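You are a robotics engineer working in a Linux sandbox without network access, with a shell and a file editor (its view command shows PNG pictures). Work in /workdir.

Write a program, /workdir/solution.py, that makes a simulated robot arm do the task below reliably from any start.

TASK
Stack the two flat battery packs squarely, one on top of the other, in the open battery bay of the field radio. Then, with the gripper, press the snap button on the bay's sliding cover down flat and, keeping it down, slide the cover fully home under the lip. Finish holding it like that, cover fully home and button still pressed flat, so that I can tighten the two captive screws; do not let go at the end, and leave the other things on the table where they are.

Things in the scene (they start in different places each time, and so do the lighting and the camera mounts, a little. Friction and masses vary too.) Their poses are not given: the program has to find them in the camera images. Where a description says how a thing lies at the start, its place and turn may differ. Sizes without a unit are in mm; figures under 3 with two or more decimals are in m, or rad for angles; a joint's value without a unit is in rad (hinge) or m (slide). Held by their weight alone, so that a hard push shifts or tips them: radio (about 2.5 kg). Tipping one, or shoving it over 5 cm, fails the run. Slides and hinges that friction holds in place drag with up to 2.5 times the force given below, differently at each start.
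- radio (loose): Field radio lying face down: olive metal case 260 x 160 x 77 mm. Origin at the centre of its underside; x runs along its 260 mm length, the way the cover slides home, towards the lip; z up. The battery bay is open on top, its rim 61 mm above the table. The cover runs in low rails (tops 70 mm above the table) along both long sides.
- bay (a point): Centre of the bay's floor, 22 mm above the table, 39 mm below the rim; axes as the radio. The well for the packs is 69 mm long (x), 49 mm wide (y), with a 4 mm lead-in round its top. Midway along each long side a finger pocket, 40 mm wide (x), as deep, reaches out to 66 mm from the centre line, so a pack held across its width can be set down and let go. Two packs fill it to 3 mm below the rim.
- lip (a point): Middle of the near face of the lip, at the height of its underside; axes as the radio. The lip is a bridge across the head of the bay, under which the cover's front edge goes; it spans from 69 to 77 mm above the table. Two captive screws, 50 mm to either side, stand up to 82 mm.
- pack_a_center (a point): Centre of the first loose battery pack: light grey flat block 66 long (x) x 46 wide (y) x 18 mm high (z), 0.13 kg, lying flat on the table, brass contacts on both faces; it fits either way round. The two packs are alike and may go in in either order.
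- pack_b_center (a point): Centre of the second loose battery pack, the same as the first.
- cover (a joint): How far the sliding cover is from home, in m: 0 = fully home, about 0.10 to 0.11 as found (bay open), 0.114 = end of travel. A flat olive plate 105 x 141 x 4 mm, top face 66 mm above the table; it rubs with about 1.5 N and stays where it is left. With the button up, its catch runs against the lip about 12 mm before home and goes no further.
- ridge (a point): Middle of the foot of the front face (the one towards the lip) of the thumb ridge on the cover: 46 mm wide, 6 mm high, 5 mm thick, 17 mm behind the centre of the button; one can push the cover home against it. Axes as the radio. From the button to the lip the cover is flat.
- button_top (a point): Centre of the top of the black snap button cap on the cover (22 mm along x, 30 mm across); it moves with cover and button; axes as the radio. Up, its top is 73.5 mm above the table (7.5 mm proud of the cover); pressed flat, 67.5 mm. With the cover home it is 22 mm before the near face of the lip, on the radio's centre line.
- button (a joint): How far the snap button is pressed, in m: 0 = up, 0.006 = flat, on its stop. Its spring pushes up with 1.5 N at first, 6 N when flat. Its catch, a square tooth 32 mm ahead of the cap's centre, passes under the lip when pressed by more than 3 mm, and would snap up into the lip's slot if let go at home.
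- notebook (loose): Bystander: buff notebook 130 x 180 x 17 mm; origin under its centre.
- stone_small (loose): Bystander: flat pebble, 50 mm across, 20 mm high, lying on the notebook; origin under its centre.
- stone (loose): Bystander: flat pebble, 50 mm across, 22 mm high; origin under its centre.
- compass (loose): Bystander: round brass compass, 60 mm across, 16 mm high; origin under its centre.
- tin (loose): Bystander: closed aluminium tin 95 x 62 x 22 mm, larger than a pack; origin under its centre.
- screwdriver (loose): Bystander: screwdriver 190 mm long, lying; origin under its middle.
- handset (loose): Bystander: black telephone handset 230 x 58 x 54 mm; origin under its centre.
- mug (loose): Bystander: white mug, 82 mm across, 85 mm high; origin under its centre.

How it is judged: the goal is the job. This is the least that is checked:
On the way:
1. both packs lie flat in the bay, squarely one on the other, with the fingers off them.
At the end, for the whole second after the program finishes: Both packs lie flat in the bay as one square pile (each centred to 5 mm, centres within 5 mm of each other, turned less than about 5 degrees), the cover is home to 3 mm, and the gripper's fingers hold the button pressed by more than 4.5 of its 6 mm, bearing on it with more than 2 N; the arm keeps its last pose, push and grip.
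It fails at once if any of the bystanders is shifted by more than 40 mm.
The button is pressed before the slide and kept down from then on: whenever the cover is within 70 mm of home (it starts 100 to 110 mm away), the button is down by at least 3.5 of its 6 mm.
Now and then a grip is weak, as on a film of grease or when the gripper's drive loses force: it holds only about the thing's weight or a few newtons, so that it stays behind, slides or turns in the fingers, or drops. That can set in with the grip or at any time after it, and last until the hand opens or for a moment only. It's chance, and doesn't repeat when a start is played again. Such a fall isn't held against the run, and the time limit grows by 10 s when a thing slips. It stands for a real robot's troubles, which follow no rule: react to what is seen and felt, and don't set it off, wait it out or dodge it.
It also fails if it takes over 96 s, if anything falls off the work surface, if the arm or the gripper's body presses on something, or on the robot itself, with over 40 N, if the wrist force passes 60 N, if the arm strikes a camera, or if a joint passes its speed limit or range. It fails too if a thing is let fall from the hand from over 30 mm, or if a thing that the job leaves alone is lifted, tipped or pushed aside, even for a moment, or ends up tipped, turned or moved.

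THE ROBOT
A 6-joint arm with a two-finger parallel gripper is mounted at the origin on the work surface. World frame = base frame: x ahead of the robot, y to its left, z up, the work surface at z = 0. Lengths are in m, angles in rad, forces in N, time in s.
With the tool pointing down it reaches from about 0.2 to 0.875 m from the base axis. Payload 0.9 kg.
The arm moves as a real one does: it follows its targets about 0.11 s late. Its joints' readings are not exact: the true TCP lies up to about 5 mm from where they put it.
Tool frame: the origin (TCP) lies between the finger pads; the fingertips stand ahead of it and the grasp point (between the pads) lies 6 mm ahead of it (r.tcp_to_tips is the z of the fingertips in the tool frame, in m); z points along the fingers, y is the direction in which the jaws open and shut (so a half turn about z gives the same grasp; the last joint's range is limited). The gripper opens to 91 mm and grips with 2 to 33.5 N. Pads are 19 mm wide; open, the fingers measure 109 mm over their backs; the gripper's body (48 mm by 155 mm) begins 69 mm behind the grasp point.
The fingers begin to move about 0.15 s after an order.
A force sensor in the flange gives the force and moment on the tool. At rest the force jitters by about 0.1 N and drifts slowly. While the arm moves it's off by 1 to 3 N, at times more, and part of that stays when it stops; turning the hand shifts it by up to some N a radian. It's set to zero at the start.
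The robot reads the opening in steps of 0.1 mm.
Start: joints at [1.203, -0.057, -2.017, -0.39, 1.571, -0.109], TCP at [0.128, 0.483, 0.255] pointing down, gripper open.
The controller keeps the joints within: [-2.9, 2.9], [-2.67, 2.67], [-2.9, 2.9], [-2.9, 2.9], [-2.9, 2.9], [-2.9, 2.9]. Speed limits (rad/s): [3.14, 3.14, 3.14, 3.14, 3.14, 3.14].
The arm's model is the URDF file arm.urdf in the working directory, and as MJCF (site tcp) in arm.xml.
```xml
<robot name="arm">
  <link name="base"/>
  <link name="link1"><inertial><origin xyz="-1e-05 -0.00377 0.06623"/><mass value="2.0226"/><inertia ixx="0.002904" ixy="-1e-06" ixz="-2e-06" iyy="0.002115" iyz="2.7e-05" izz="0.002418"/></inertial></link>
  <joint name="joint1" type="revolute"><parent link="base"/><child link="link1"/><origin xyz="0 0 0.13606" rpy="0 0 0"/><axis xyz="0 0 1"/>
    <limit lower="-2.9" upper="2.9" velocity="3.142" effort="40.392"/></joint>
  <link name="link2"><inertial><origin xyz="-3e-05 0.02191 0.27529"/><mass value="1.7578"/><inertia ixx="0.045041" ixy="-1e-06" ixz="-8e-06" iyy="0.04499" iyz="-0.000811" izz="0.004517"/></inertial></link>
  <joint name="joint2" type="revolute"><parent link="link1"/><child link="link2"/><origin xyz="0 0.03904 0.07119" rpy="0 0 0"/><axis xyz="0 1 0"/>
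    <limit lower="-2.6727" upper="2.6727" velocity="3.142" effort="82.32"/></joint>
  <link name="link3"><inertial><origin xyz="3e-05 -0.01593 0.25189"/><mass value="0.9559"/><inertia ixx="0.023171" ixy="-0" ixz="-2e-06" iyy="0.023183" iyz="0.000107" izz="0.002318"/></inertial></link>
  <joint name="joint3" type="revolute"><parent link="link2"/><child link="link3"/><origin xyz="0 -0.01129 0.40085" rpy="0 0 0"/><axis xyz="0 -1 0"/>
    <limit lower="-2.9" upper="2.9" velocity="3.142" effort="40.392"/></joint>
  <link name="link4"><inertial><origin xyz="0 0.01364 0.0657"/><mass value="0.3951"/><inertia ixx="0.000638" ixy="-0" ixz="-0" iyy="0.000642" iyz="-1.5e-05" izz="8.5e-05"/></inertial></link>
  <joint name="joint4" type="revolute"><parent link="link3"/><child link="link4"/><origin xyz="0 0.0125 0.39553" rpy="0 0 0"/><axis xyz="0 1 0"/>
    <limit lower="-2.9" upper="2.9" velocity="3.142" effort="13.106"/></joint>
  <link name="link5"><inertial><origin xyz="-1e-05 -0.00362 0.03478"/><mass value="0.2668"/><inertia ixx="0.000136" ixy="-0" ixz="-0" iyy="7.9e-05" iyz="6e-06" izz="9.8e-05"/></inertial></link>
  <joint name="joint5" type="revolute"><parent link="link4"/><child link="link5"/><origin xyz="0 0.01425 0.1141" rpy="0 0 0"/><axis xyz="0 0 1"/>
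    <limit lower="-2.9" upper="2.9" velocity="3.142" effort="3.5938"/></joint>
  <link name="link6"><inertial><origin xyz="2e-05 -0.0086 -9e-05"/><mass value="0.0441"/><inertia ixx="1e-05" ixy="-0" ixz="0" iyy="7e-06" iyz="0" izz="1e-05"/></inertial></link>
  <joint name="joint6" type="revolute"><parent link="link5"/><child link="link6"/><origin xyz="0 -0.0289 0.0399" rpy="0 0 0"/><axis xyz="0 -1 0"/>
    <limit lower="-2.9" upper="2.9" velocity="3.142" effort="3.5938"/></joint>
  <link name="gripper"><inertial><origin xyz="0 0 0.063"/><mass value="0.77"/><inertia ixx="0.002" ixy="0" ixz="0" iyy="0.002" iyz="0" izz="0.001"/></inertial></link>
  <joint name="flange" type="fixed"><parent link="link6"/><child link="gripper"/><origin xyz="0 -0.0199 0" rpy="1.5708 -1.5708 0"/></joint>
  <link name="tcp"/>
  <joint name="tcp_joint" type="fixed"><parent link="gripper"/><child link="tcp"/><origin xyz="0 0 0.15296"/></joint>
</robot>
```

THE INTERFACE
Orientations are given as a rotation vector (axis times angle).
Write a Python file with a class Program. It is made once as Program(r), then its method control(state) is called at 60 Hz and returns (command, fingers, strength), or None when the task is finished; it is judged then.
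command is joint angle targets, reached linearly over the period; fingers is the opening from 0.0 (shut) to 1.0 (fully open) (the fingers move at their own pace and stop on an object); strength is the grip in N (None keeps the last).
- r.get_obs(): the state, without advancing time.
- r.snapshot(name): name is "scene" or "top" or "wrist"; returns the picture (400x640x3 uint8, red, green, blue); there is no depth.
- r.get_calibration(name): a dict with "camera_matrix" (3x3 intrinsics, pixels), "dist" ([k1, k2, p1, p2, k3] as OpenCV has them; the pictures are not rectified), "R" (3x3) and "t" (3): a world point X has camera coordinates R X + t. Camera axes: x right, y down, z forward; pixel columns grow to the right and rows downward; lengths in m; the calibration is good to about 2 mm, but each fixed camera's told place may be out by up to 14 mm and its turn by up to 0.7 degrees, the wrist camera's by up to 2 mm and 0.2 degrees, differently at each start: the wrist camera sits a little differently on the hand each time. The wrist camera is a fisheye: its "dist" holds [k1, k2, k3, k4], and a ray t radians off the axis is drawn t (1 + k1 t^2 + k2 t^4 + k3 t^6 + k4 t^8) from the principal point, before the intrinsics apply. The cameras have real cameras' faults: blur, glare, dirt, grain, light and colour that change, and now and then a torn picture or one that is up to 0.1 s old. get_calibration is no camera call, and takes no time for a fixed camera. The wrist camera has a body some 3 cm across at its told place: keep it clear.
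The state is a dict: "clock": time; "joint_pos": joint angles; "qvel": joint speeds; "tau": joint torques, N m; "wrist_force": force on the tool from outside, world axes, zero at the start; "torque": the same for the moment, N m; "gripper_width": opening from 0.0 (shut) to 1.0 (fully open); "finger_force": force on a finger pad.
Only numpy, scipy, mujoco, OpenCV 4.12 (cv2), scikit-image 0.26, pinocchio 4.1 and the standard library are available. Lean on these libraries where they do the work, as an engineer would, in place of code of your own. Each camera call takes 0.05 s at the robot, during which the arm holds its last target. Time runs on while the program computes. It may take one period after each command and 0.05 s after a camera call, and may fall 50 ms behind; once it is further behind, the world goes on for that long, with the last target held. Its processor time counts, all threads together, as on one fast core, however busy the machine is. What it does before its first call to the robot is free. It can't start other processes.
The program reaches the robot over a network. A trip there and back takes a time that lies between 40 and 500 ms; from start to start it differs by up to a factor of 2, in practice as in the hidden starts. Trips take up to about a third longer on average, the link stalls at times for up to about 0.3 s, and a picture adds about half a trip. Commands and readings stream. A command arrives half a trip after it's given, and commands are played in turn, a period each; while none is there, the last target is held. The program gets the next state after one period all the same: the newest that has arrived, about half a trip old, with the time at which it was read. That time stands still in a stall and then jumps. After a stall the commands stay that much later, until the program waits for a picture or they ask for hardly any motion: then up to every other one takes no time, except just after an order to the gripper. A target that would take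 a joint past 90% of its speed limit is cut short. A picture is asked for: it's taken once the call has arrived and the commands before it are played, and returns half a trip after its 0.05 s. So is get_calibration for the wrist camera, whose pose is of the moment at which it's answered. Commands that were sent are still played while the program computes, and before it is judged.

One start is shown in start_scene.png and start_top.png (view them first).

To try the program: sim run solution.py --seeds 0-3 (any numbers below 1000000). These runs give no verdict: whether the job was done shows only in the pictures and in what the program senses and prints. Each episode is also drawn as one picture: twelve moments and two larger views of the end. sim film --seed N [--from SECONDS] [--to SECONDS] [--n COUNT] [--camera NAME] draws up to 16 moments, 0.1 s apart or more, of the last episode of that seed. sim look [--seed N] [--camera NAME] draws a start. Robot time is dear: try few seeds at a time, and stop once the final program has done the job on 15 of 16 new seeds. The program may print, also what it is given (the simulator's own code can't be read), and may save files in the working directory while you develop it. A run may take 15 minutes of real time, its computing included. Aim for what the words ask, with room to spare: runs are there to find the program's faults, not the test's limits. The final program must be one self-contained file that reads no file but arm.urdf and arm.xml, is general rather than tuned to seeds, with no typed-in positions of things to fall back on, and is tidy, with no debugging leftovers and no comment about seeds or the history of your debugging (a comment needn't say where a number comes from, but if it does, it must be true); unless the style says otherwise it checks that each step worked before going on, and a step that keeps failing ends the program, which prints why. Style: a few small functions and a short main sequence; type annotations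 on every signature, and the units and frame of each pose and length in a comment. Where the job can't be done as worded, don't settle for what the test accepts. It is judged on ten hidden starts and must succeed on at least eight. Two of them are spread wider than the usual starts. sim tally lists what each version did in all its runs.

View /workdir/start_scene.png

View /workdir/start_top.png

```bash
cd /workdir; ls -la; cat arm.xml; sim --help; nproc
```

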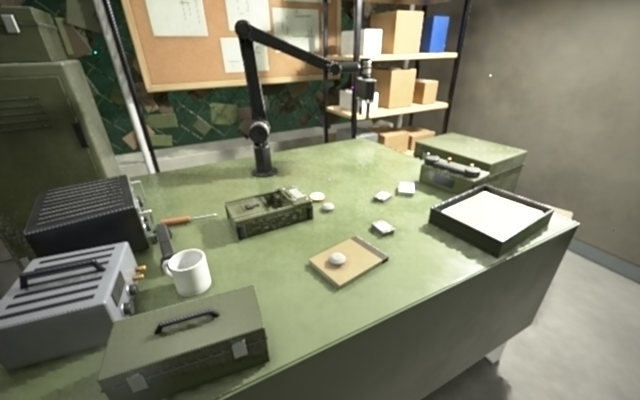

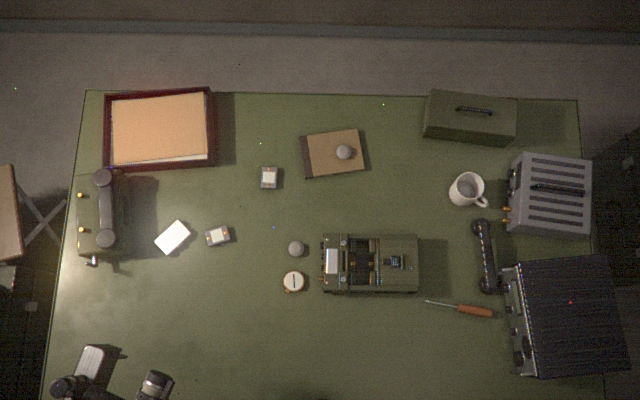

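```text
total 720
drwxr-xr-x  3 agent agent   4096 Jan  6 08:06 .
drwxr-xr-x 23 root  root    4096 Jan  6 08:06 ..
-rw-r--r--  1 agent agent   3027 Jan  1  1970 arm.urdf
-rw-r--r--  1 agent agent   2070 Jan  1  1970 arm.xml
drwxr-xr-x  2 agent agent   4096 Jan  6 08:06 pics
-rw-r--r--  1 agent agent 298137 Jan  1  1970 start_scene.png
-rw-r--r--  1 agent agent 415884 Jan  1  1970 start_top.png
<mujoco model="arm">
  <compiler angle="radian" eulerseq="XYZ"/>
  <worldbody>
    <body name="link1" pos="0 0 0.13606" euler="0 0 0">
      <joint name="joint1" axis="0 0 1" range="-2.9 2.9" armature="0.183"/>
      <inertial pos="-1e-05 -0.00377 0.06623" mass="2.0226" fullinertia="0.002904 0.002115 0.002418 -1e-06 -2e-06 2.7e-05"/>
      <body name="link2" pos="0 0.03904 0.07119" euler="0 0 0">
        <joint name="joint2" axis="0 1 0" range="-2.6727 2.6727" armature="0.322"/>
        <inertial pos="-3e-05 0.02191 0.27529" mass="1.7578" fullinertia="0.045041 0.04499 0.004517 -1e-06 -8e-06 -0.000811"/>
        <body name="link3" pos="0 -0.01129 0.40085" euler="0 0 0">
          <joint name="joint3" axis="0 -1 0" range="-2.9 2.9" armature="0.103"/>
          <inertial pos="3e-05 -0.01593 0.25189" mass="0.9559" fullinertia="0.023171 0.023183 0.002318 -0 -2e-06 0.000107"/>
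          <body name="link4" pos="0 0.0125 0.39553" euler="0 0 0">
            <joint name="joint4" axis="0 1 0" range="-2.9 2.9" armature="0.0243"/>
            <inertial pos="0 0.01364 0.0657" mass="0.3951" fullinertia="0.000638 0.000642 8.5e-05 -0 -0 -1.5e-05"/>
            <body name="link5" pos="0 0.01425 0.1141" euler="0 0 0">
              <joint name="joint5" axis="0 0 1" range="-2.9 2.9" armature="0.00705"/>
              <inertial pos="-1e-05 -0.00362 0.03478" mass="0.2668" fullinertia="0.000136 7.9e-05 9.8e-05 -0 -0 6e-06"/>
              <body name="link6" pos="0 -0.0289 0.0399" euler="0 0 0">
                <joint name="joint6" axis="0 -1 0" range="-2.9 2.9" armature="0.00328"/>
                <inertial pos="2e-05 -0.0086 -9e-05" mass="0.0441" fullinertia="1e-05 7e-06 1e-05 -0 0 0"/>
                <body name="gripper" pos="0 -0.0199 0" euler="1.5708 -1.5708 0">
                  <inertial pos="0 0 0.063" mass="0.77" diaginertia="0.002 0.002 0.001"/>
                  <site name="tcp" pos="0 0 0.15296"/>
                </body>
              </body>
            </body>
          </body>
        </body>
      </body>
    </body>
  </worldbody>
</mujoco>usage: sim [-h] {run,look,film,tally} ...

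positional arguments:
  {run,look,film,tally}

options:
  -h, --help            show this help message and exit
4
```

```bash
cd /workdir; for c in run look film tally; do sim $c --help; done; ls pics; python -c "
import cv2
a=cv2.imread('start_top.png')[150:320,140:440]
cv2.imwrite('/tmp/a.png',cv2.resize(a,None,fx=4,fy=4,interpolation=cv2.INTER_CUBIC))"
```

View /tmp/a.png

```text
usage: sim run [-h] [--seeds SEEDS] [--film] program

positional arguments:
  program

options:
  -h, --help     show this help message and exit
  --seeds SEEDS
  --film
usage: sim look [-h] [--seed SEED] [--camera CAMERA]

options:
  -h, --help       show this help message and exit
  --seed SEED
  --camera CAMERA
usage: sim film [-h] [--seed SEED] [--from START] [--to STOP] [--n N]
                [--camera CAMERA]

options:
  -h, --help       show this help message and exit
  --seed SEED
  --from START
  --to STOP
  --n N
  --camera CAMERA
usage: sim tally [-h] [program]

positional arguments:
  program

options:
  -h, --help  show this help message and exit
```

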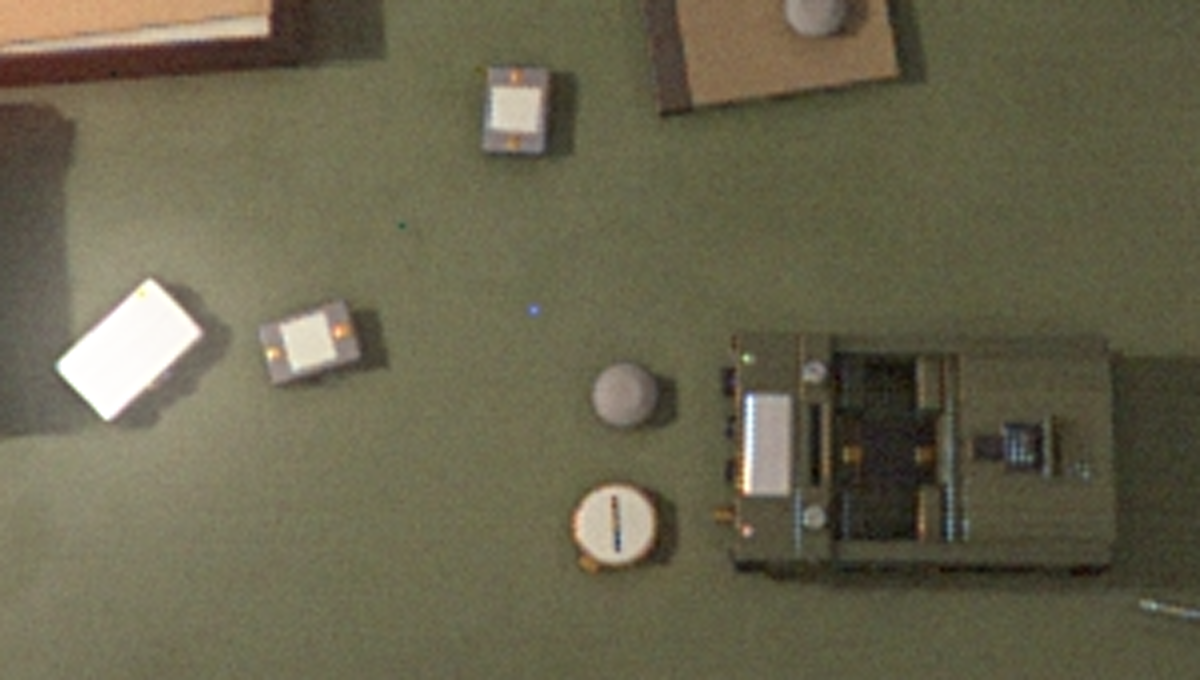

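```bash
cd /workdir; for s in 0 1 2 3 4 5; do sim look --seed $s --camera top; done; sim look --seed 0 --camera wrist; ls pics
```

```text
picture: /workdir/pics/look_1.png
picture: /workdir/pics/look_2.png
picture: /workdir/pics/look_3.png
picture: /workdir/pics/look_4.png
picture: /workdir/pics/look_5.png
picture: /workdir/pics/look_6.png
picture: /workdir/pics/look_7.png
look_1.png
look_2.png
look_3.png
look_4.png
look_5.png
look_6.png
look_7.png
```

```bash
cd /workdir; python -c "
import cv2,numpy as np
a=[cv2.imread(f'pics/look_{i}.png') for i in range(1,8)]
print([x.shape for x in a])
cv2.imwrite('/tmp/a.png',np.vstack([np.hstack(a[i:i+2]) for i in (0,2,4)]))"
```

View /tmp/a.png

View /workdir/pics/look_7.png

```text
[(400, 640, 3), (400, 640, 3), (400, 640, 3), (400, 640, 3), (400, 640, 3), (400, 640, 3), (400, 640, 3)]
```

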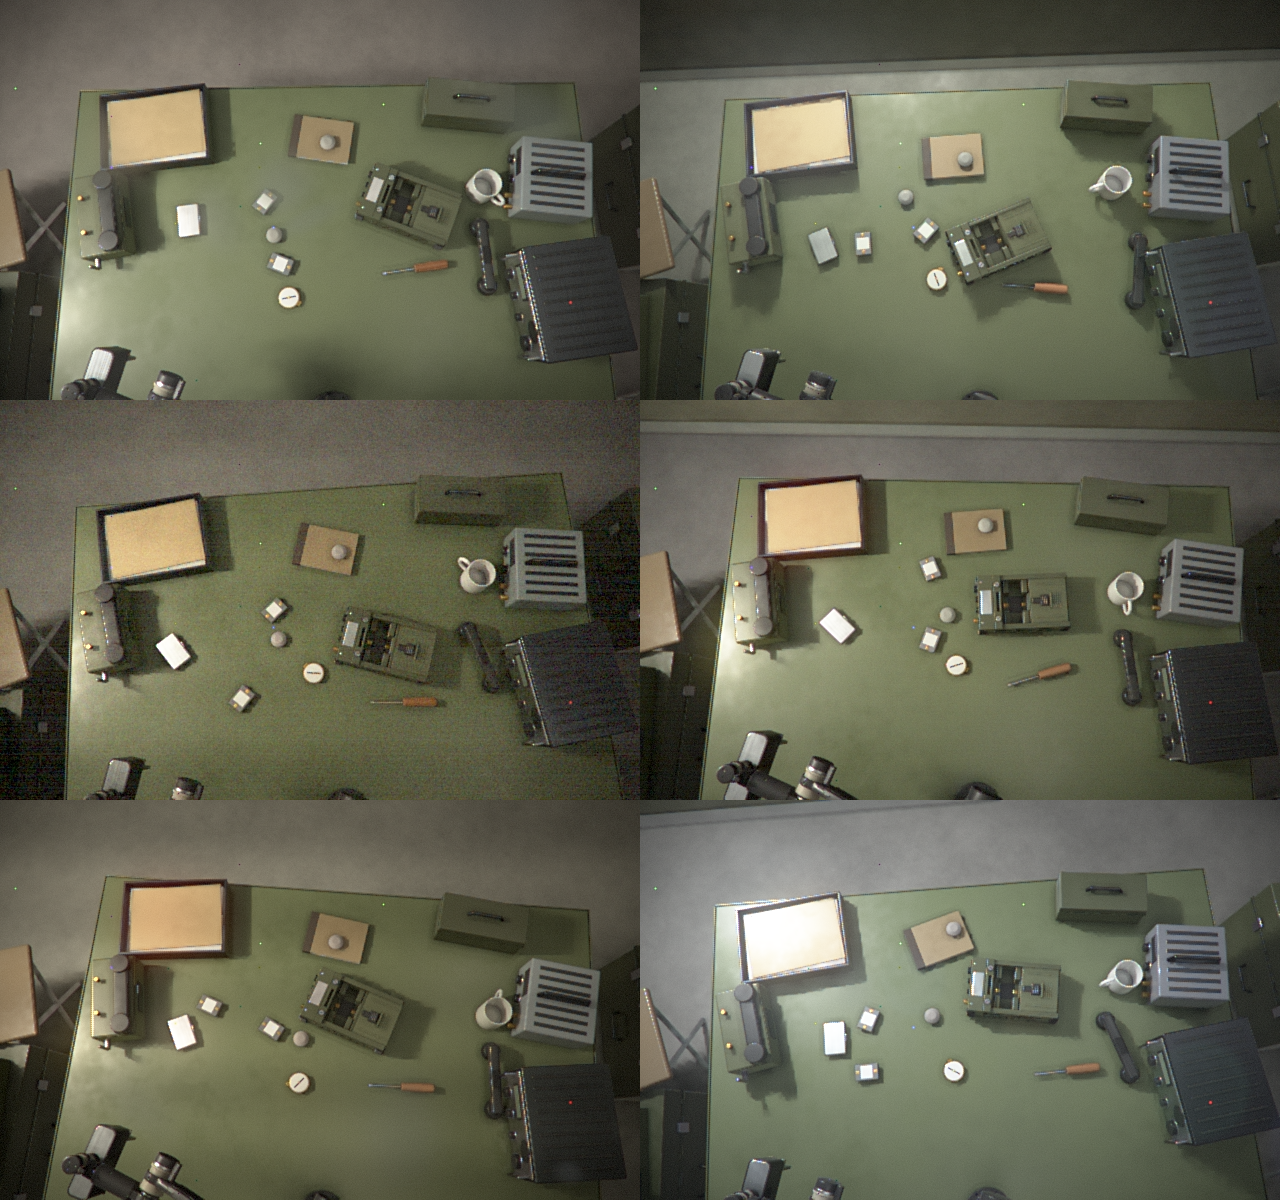

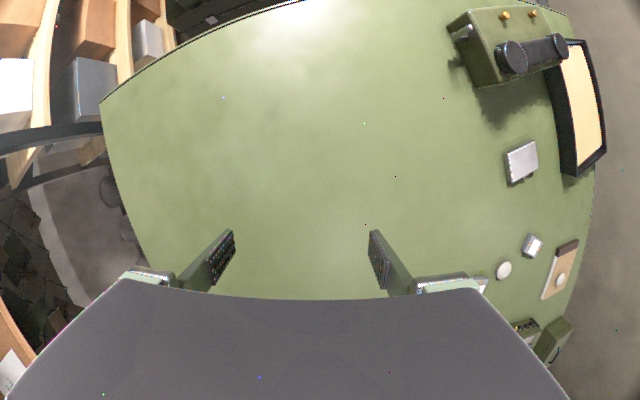

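```bash
mkdir -p /workdir/dev/data; cd /workdir; cat > dev/probe0.py <<'E'
import numpy as np, pickle, time, mujoco
class Program:
    def __init__(s,r):
        s.r=r
        m=mujoco.MjModel.from_xml_path('arm.xml'); d=mujoco.MjData(m)
        print([a for a in dir(r) if not a.startswith('_')], r.tcp_to_tips)
        o=r.get_obs(); print(o)
        D={}
        for n in ('top','scene','wrist'):
            D[n]=(r.snapshot(n), r.get_calibration(n)); print(n,D[n][1], r.get_obs()['clock'])
        d.qpos[:]=o['joint_pos']; mujoco.mj_kinematics(m,d)
        R=d.site_xmat[0].reshape(3,3); p=d.site_xpos[0]
        c=D['wrist'][1]; Rc=np.array(c['R']); pc=-Rc.T@np.array(c['t'])
        print(R,p); print('cam in tool',R.T@Rc.T, R.T@(pc-p))
        pickle.dump(D,open('dev/data/p0_%d.pkl'%(time.time()*1000),'wb'))
    def control(s,st): return None
E
sim run dev/probe0.py --seeds 0; ls dev/data
```

```text
seed 0: ran (2.01 s)
  peaks (forces smoothed over 0.04 s; joint_speed as a share of its limit): {'wrist_N': 0.01, 'joint_speed': 0.0}
  printed:
    ['MotionError', 'get_calibration', 'get_obs', 'snapshot', 'tcp_to_tips'] 0.017
    {'clock': 0.0, 'joint_pos': array([ 1.20290232, -0.05489458, -2.01743561, -0.38684351,  1.57206514,
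           -0.10924322]), 'qvel': array([ 0.00101154, -0.00062382, -0.00179582, -0.00045238, -0.00177489,
           -0.00029279]), 'tau': array([ 3.48743113e-03, -8.45246009e+00,  1.03948803e+01, -1.98279043e+00,
           -1.28470082e-03,  1.74257033e-03]), 'wrist_force': array([0., 0., 0.]), 'torque': array([-7.27759430e-05, -1.02398077e-03,  6.19416616e-04]), 'finger_force': 0.0, 'gripper_width': 0.99986839219127}
    top {'camera_matrix': array([[507.33333333,   0.        , 332.16666667],
           [  0.        , 507.33333333, 208.16666667],
           [  0.        ,   0.        ,   1.        ]]), 'dist': array([-0.0148,  0.    ,  0.    ,  0.    ,  0.    ]), 'R': array([[-0.02687316, -0.99963471, -0.00287736],
           [-0.97633161,  0.02686442, -0.21460403],
           [ 0.21460294, -0.00295783, -0.9766969 ]]), 't': array([0.00780014, 0.57541213, 1.3887004 ])} 0.15
    scene {'camera_matrix': array([[291.41111111,   0.        , 320.62222222],
           [  0.        , 291.23333333, 203.58888889],
           [  0.        ,   0.        ,   1.        ]]), 'dist': array([0., 0., 0., 0., 0.]), 'R': array([[ 0.42862458,  0.90345226,  0.00741439],
           [ 0.43831684, -0.2007605 , -0.87611276],
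           [-0.79003754,  0.37877332, -0.48204922]]), 't': array([-0.24592345, -0.1757837 ,  1.44308679])} 0.375
    wrist {'camera_matrix': array([[247.508,   0.   , 319.156],
           [  0.   , 247.568, 197.292],
           [  0.   ,   0.   ,   1.   ]]), 'dist': array([-0.02238,  0.00092, -0.00021, -0.00045]), 'R': array([[ 0.9666809 , -0.25597848, -0.00174577],
           [-0.24624962, -0.93176031,  0.26680302],
           [-0.06992247, -0.25748349, -0.9637495 ]]), 't': array([-0.01323443,  0.44733038,  0.52376204])} 0.6667
    [[ 0.25577604  0.96673156 -0.00295017]
     [ 0.96672448 -0.25578672 -0.00411595]
     [-0.00473363 -0.00179924 -0.99998718]] [0.12750373 0.48304752 0.25397004]
    cam in tool [[-1.98584189e-04 -9.65003196e-01 -2.62238044e-01]
     [ 9.99999979e-01 -2.05411212e-04 -1.37931287e-06]
     [-5.25355931e-05 -2.62238038e-01  9.65003217e-01]] [ 0.07063889  0.01407926 -0.13179457]
1 run
p0_1799222863141.pkl
```

```bash
cd /workdir; cat > dev/t1.py <<'E'
import pickle,glob,cv2,numpy as np
D=pickle.load(open(glob.glob('dev/data/p0*')[0],'rb'))
img,c=D['top']
def ortho(img,c,z,res=0.001):
    xs=np.arange(0.9,0.1,-res); ys=np.arange(0.6,-0.6,-res)
    X,Y=np.meshgrid(xs,ys,indexing='ij')
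    P=np.stack([X,Y,X*0+z],-1)@c['R'].T+c['t']
    u=P[...,:2]/P[...,2:]; r2=(u**2).sum(-1,keepdims=True); u=u*(1+c['dist'][0]*r2)
    K=c['camera_matrix']
    return cv2.remap(img,(u[...,0]*K[0,0]+K[0,2]).astype('f'),(u[...,1]*K[1,1]+K[1,2]).astype('f'),cv2.INTER_CUBIC)
cv2.imwrite('/tmp/a.png',ortho(img,c,0.066)[...,::-1])
print(-c['R'].T@c['t'], -D['scene'][1]['R'].T@D['scene'][1]['t'])
E
python dev/t1.py
```

View /tmp/a.png

```text
[ 0.26398348 -0.00355327  1.47984758] [ 1.32255053 -0.35971311  0.5434559 ]
```

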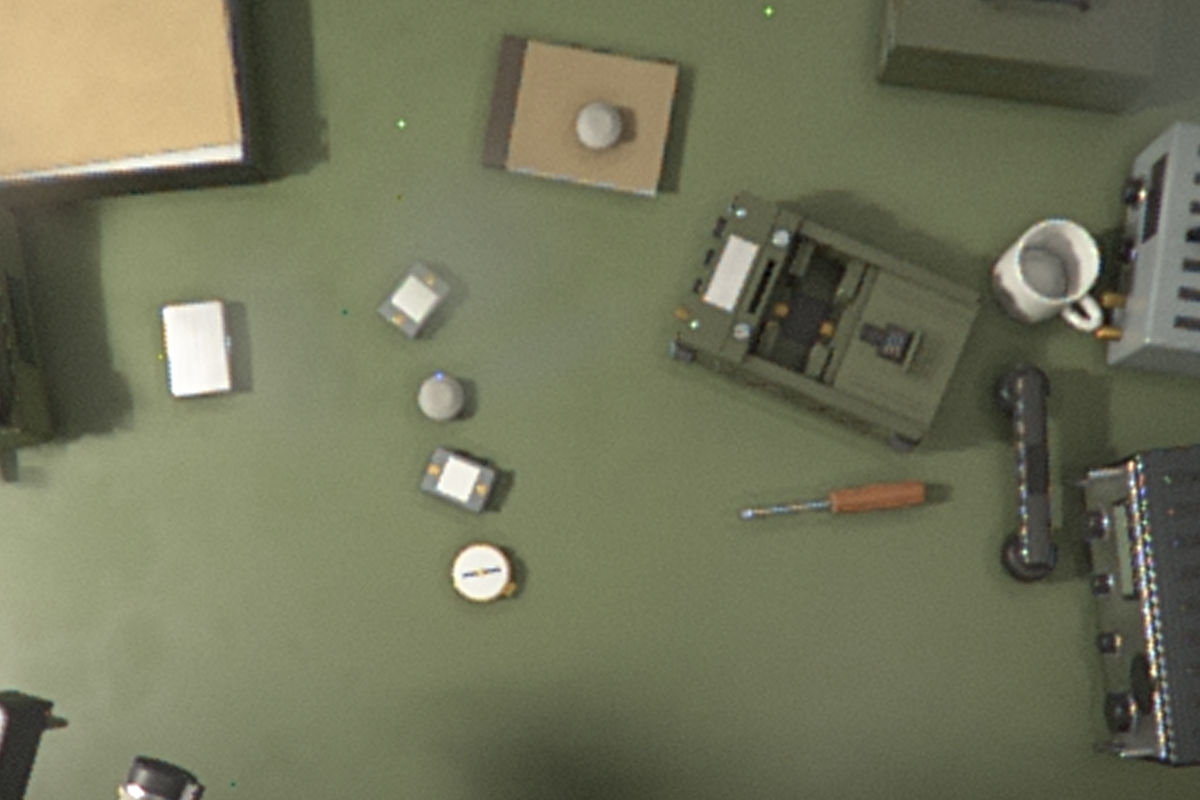

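```bash
cd /workdir; cat > dev/base.py <<'E'
import numpy as np, pickle, time, mujoco
from scipy.spatial.transform import Rotation as Rot
M=mujoco.MjModel.from_xml_path('arm.xml'); Dd=mujoco.MjData(M)
def fk(q):
    Dd.qpos[:]=q; mujoco.mj_kinematics(M,Dd); return Dd.site_xpos[0].copy(),Dd.site_xmat[0].reshape(3,3).copy()
def down(y):
    c,s=np.cos(y),np.sin(y); return np.array([[c,s,0],[s,-c,0],[0,0,-1.]])
def ik(p,yaw,q):
    q=q.copy(); R=down(yaw); J=np.zeros((6,6))
    for _ in range(10):
        a,B=fk(q); e=np.r_[p-a,Rot.from_matrix(R@B.T).as_rotvec()]
        if abs(e).max()<1e-6: break
        mujoco.mj_comPos(M,Dd); mujoco.mj_jacSite(M,Dd,J[:3],J[3:],0); q+=np.linalg.solve(J,e)
    return q
class Base:
    def __init__(s,r):
        s.r=r; s.st=r.get_obs(); s.q=s.st['joint_pos'].copy(); p,R=fk(s.q); s.p=np.r_[p,np.arctan2(R[1,0],R[0,0])]
        s.f=1.0; s.n=20.; s.g=s.main(); s.log=[]; s.pics=[]
    def control(s,st):
        s.st=st; s.log.append(np.r_[st['clock'],s.p,fk(st['joint_pos'])[0],st['wrist_force'],st['torque'],st['gripper_width'],st['finger_force'],s.q,st['joint_pos']])
        try: next(s.g)
        except StopIteration:
            pickle.dump((np.array(s.log),s.pics),open('dev/data/%s.pkl'%s.name,'wb')); return None
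        return s.q,s.f,s.n
    def move(s,p,T):
        a=s.p.copy(); p=np.array(p,float); n=int(T*60)
        for i in range(1,n+1):
            u=i/n; u=u**3*(10-15*u+6*u*u); s.p=a+(p-a)*u; s.q=ik(s.p[:3],s.p[3],s.q); yield
    def wait(s,T):
        for i in range(int(T*60)): yield
    def pic(s,n='wrist',w=0.4):
        yield from s.wait(w)
        im=s.r.snapshot(n); c=s.r.get_calibration(n); o=s.r.get_obs()
        s.pics.append((im,c,o,s.p.copy()))
E
cat dev/base.py > dev/probe1.py; cat >> dev/probe1.py <<'E'
class Program(Base):
    name='p1'
    def main(s):
        y=np.radians(65)
        yield from s.pic('top',0)
        yield from s.pic()
        yield from s.move([.585,-.208,.2,y],2.5); yield from s.pic()
        yield from s.move([.585,-.208,.125,y],.7); yield from s.pic()
        yield from s.move([.585-.03,-.208-.06,.125,y],.7); yield from s.pic()
        yield from s.move([.585,-.208,.125,y-np.pi/2],1.5); yield from s.pic()
        yield from s.move([.585-.04,-.208-.08,.125,y-np.pi/2],.7); yield from s.pic()
        s.f=0.2; yield from s.pic(w=1.0)
        s.f=0.0; yield from s.pic(w=.6); s.f=1.
        yield from s.move([.585,-.208,.125,y-np.pi],1.5); yield from s.pic()
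        yield from s.move([.611,.193,.15,np.radians(-38)],2.5); yield from s.pic()
        yield from s.move([.611,.193,.07,np.radians(-38)],.7); yield from s.pic()
E
sim run dev/probe1.py --seeds 0; python -c "
import pickle,cv2,numpy as np
L,P=pickle.load(open('dev/data/p1.pkl','rb'))
a=[p[0][...,::-1] for p in P[2:]]+[P[1][0][...,::-1]]
cv2.imwrite('/tmp/a.png',np.vstack([np.hstack(a[i:i+2]) for i in (0,2,4,6,8)]))"
```

View /tmp/a.png

```text
seed 0: ran (20.93 s)
  peaks (forces smoothed over 0.04 s; joint_speed as a share of its limit): {'wrist_N': 2.29, 'joint_speed': 0.67}
seed 0 drawn, picture: /workdir/pics/film_2_0.png
1 run
```

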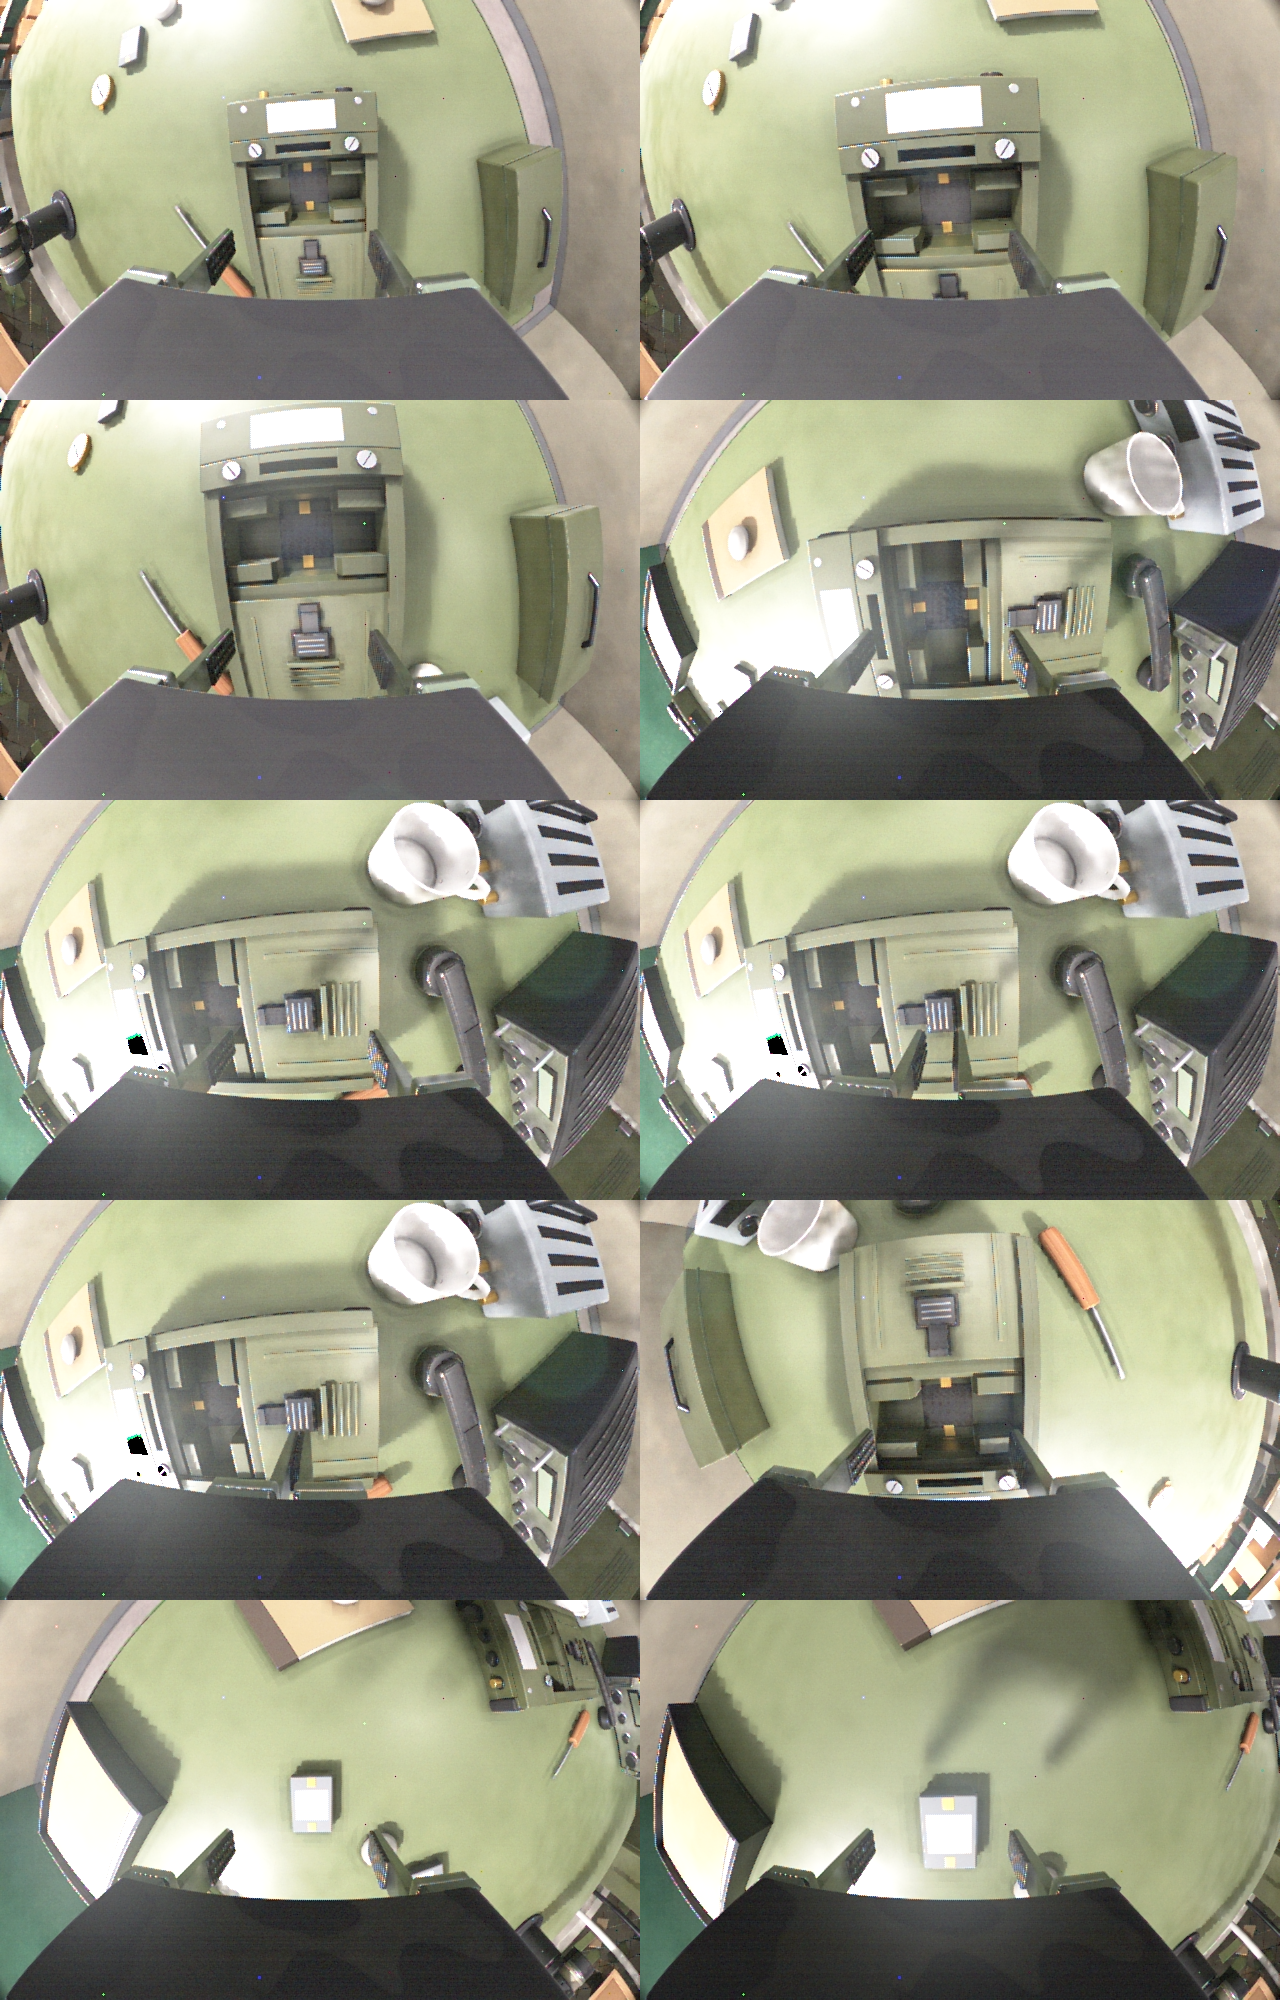

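```bash
cd /workdir; cat > dev/v.py <<'E'
import pickle,cv2,numpy as np
def proj(c,P):
    P=P@c['R'].T+c['t']; K=c['camera_matrix']; d=c['dist']
    if len(d)==4:
        r=np.hypot(P[...,0],P[...,1])+1e-12; t=np.arctan2(r,P[...,2]); t2=t*t
        u=P[...,:2]*(t*(1+t2*(d[0]+t2*(d[1]+t2*(d[2]+t2*d[3]))))/r)[...,None]
    else:
        u=P[...,:2]/P[...,2:]; u=u*(1+d[0]*(u**2).sum(-1,keepdims=True))
    return u*[K[0,0],K[1,1]]+K[:2,2]
def ortho(img,c,pose,z,xr,yr,res,grid=0.01):
    xs=np.arange(xr[0],xr[1],res); ys=np.arange(yr[1],yr[0],-res)
    X,Y=np.meshgrid(xs,ys); C,S=np.cos(pose[2]),np.sin(pose[2])
    u=proj(c,np.stack([pose[0]+C*X-S*Y,pose[1]+S*X+C*Y,X*0+z],-1)).astype('f')
    o=cv2.remap(img,u[...,0],u[...,1],cv2.INTER_CUBIC)[...,::-1].copy()
    if grid:
      for x in np.arange(np.ceil(xr[0]/grid),xr[1]/grid):
        for y in np.arange(np.ceil(yr[0]/grid),yr[1]/grid):
            cv2.circle(o,(round((x*grid-xr[0])/res),round((yr[1]-y*grid)/res)),2 if x==0 or y==0 else 1,(0,0,255),-1)
    return o
E
cat > dev/t2.py <<'E'
from v import *
L,P=pickle.load(open('dev/data/p1.pkl','rb'))
from base import fk
for im,c,o,p in P[1:]:
    a,R=fk(o['joint_pos']); pc=-c['R'].T@c['t']
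    print(np.round(R.T@(pc-a)*1000,2),np.round((a-p[:3])*1000,2),np.round(o['wrist_force'],2),o['clock'],o['gripper_width'])
pose=(.585,-.208,np.radians(65))
o=[ortho(P[i][0],P[i][1],pose,.066,(-.16,.14),(-.09,.09),.00025) for i in (4,5)]
cv2.imwrite('/tmp/a.png',np.vstack(o))
E
python dev/t2.py
```

View /tmp/a.png

```text
[  70.63   14.08 -131.79] [-0.09 -0.04 -0.29] [-0.04 -0.01 -0.34] 0.9333 0.99986839219127
[  70.64   14.08 -131.77] [-0.01 -0.01  0.01] [ 0.34  0.25 -0.16] 4.1083 0.99986839219127
[  70.64   14.08 -131.78] [0.09 0.02 0.17] [ 0.46 -0.26  0.19] 5.5083 0.99986839219127
[  70.63   14.08 -131.78] [ 0.04  0.08 -0.01] [ 0.2   0.47 -0.25] 6.9083 0.99986839219127
[  70.63   14.07 -131.78] [ 0.04  0.2  -0.  ] [ 2.96 -6.14  0.23] 9.125 0.99986839219127
[  70.63   14.08 -131.77] [0.08 0.1  0.01] [ 3.39 -6.03 -0.18] 10.525 0.99986839219127
[  70.63   14.08 -131.78] [0.03 0.05 0.  ] [ 3.24 -5.99  0.02] 11.85 0.20021934634788333
[  70.63   14.08 -131.78] [0.06 0.1  0.  ] [ 3.35 -5.94  0.08] 12.7583 0.004913358192586093
[  70.63   14.08 -131.78] [ 0.04  0.22 -0.  ] [-2.74 -8.9   0.04] 14.9667 0.99986839219127
[  70.64   14.09 -131.78] [ 0.02 -0.09 -0.01] [ 2.72 -7.08 -0.56] 18.1833 0.99986839219127
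[  70.63   14.08 -131.78] [ 0.19 -0.31  0.2 ] [ 3.09 -6.41 -0.04] 19.5917 0.99986839219127
```

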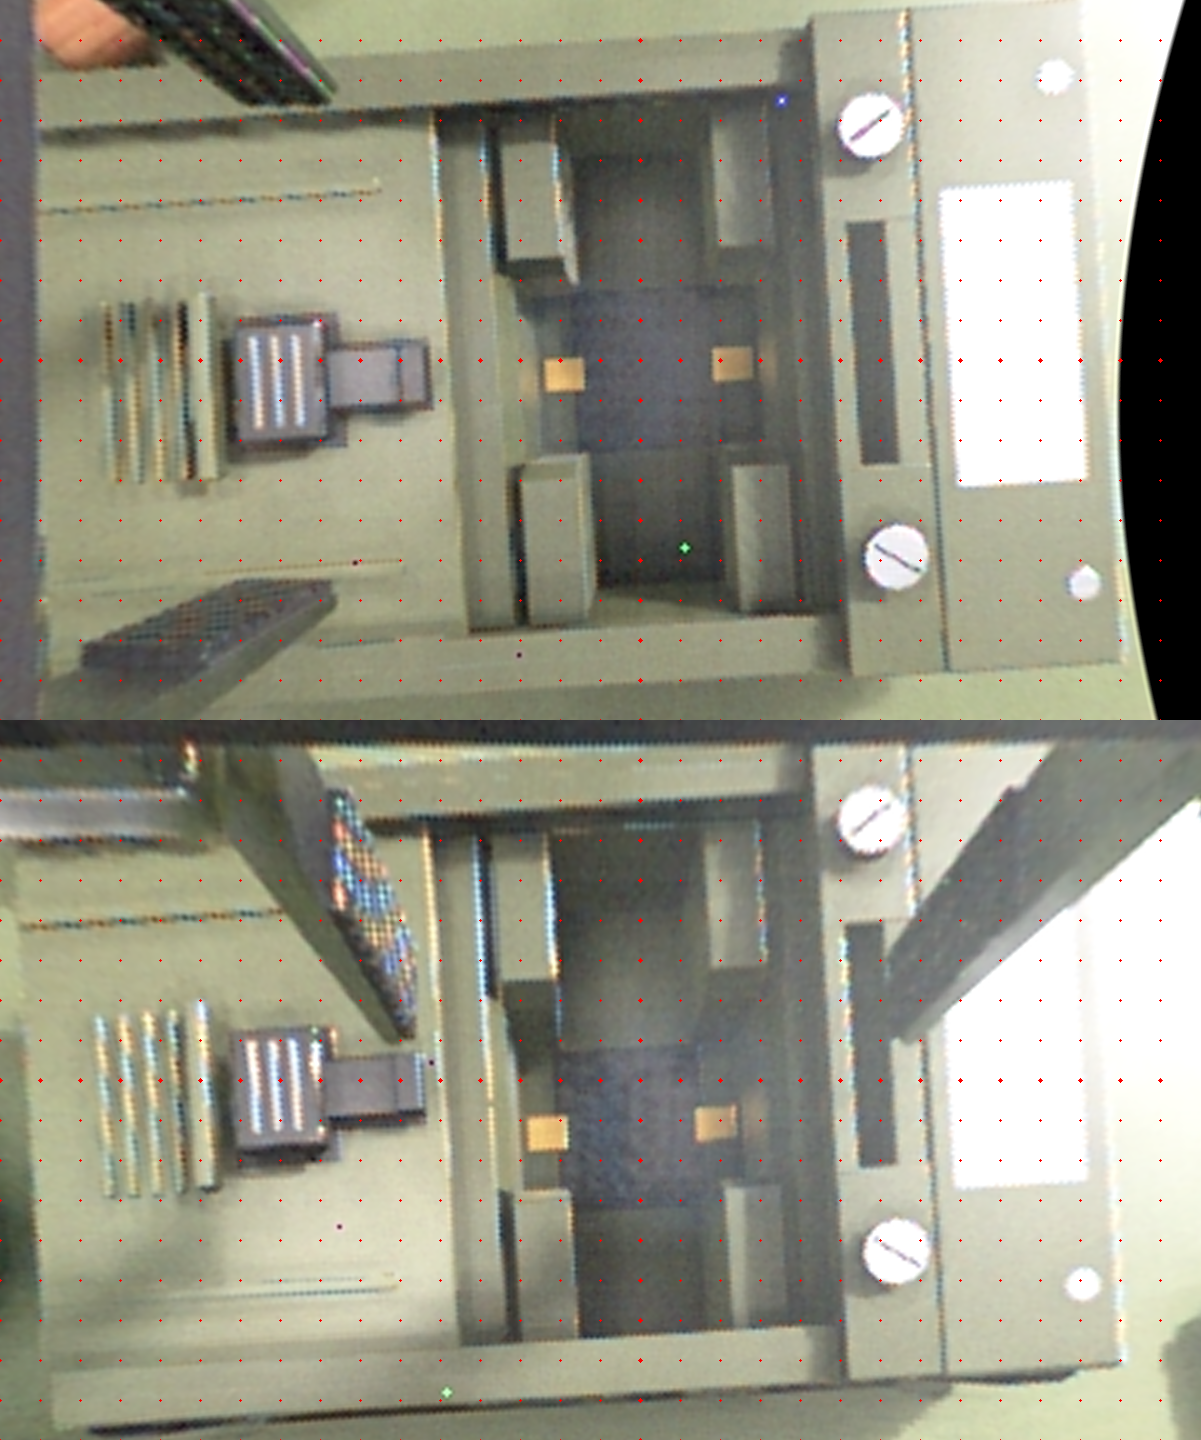

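```bash
cd /workdir; cat > dev/t3.py <<'E'
from v import *
from scipy.optimize import least_squares
L,P=pickle.load(open('dev/data/p1.pkl','rb'))
pose=(.585,-.208,np.radians(65))
def w(x,y,z,pose=pose):
    C,S=np.cos(pose[2]),np.sin(pose[2]); return np.array([pose[0]+C*x-S*y,pose[1]+S*x+C*y,z])
def cen(i,X,rad,kind):
    im=P[i][0].astype(float); u=proj(P[i][1],X)
    f=im[...,0]-im[...,2] if kind=='b' else im.min(-1)
    f=cv2.GaussianBlur(f,(0,0),.8)
    yy,xx=np.mgrid[:400,:640]
    for _ in range(4):
        m=np.hypot(xx-u[0],yy-u[1])<rad
        v=f[m]; t=(np.percentile(v,95)+np.percentile(v,25))/2; b=m&(f>t)
        h=cv2.convexHull(np.argwhere(b)[:,::-1].astype('f')); mo=cv2.moments(h); u=np.array([mo['m10'],mo['m01']])/mo['m00']
    return u
out={}
for n,X,rad,k,vs in [('s+',w(.0535,.054,.082),15,'w',(2,3,4,5,9)),('s-',w(.059,-.045,.082),15,'w',(2,3,4,5,9)),('c+',w(.024,-.001,.023),11,'b',(2,3,4,5,9)),('c-',w(-.028,-.004,.023),11,'b',(2,3,4,5,9))]:
    us=[cen(i,X,rad,k) for i in vs]
    r=least_squares(lambda X:np.concatenate([proj(P[i][1],X)-u for i,u in zip(vs,us)]),X)
    print(n,r.x,r.fun.round(1)); out[n]=r.x
    for i,u in zip(vs,us):
        r=least_squares(lambda x:proj(P[i][1],np.r_[x,X[2]])-u,X[:2]); print('   ',i,(r.x*1000).round(1))
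print(np.linalg.norm(out['s+']-out['s-']),np.linalg.norm(out['c+']-out['c-']))
d=out['s+']-out['s-']; yaw=np.arctan2(d[1],d[0])-np.pi/2; c=(out['c+']+out['c-'])/2
print(yaw,c,(out['s+']+out['s-'])/2-c)
E
python dev/t3.py
```

```text
s+ [ 0.55913528 -0.13685787  0.08383134] [-1.3 -0.1 -2.1  0.3 -1.5 -0.5 -2.   0.6 -5.2 -3.3]
    2 [ 559.9 -137.5]
    3 [ 560.  -137.3]
    4 [ 559.6 -137.1]
    5 [ 558.1 -137.8]
    9 [ 556.5 -129.8]
s- [ 0.65133933 -0.17362329  0.08111291] [-1.   0.1 -1.2  0.4 -0.7  0.1 -1.4 -0.9 -2.  -0.6]
    2 [ 652.2 -173.8]
    3 [ 652.1 -173.6]
    4 [ 651.6 -173.9]
    5 [ 650.1 -174.7]
    9 [ 649.4 -172.8]
c+ [ 0.59425338 -0.18326331  0.02408191] [-0.7  0.3 -0.9 -0.2 -0.4  0.3 -0.7 -0.4 -1.6 -0.4]
    2 [ 595.1 -183.4]
    3 [ 594.8 -184. ]
    4 [ 594.7 -183. ]
    5 [ 593.4 -183.4]
    9 [ 593.2 -181.8]
c- [ 0.57562459 -0.23003453  0.02388036] [-0.4  0.4 -0.6  0.8 -1.2 -0.6 -2.1 -0.2 -1.9 -1.7]
    2 [ 576.1 -230. ]
    3 [ 576.4 -229.8]
    4 [ 576.3 -231.1]
    5 [ 574.3 -231.7]
    9 [ 574.9 -227.6]
0.09930091911692249 0.05034501023953129
1.1913768744757265 [ 0.58493898 -0.20664892  0.02398114] [0.02029833 0.05140834 0.05849099]
```

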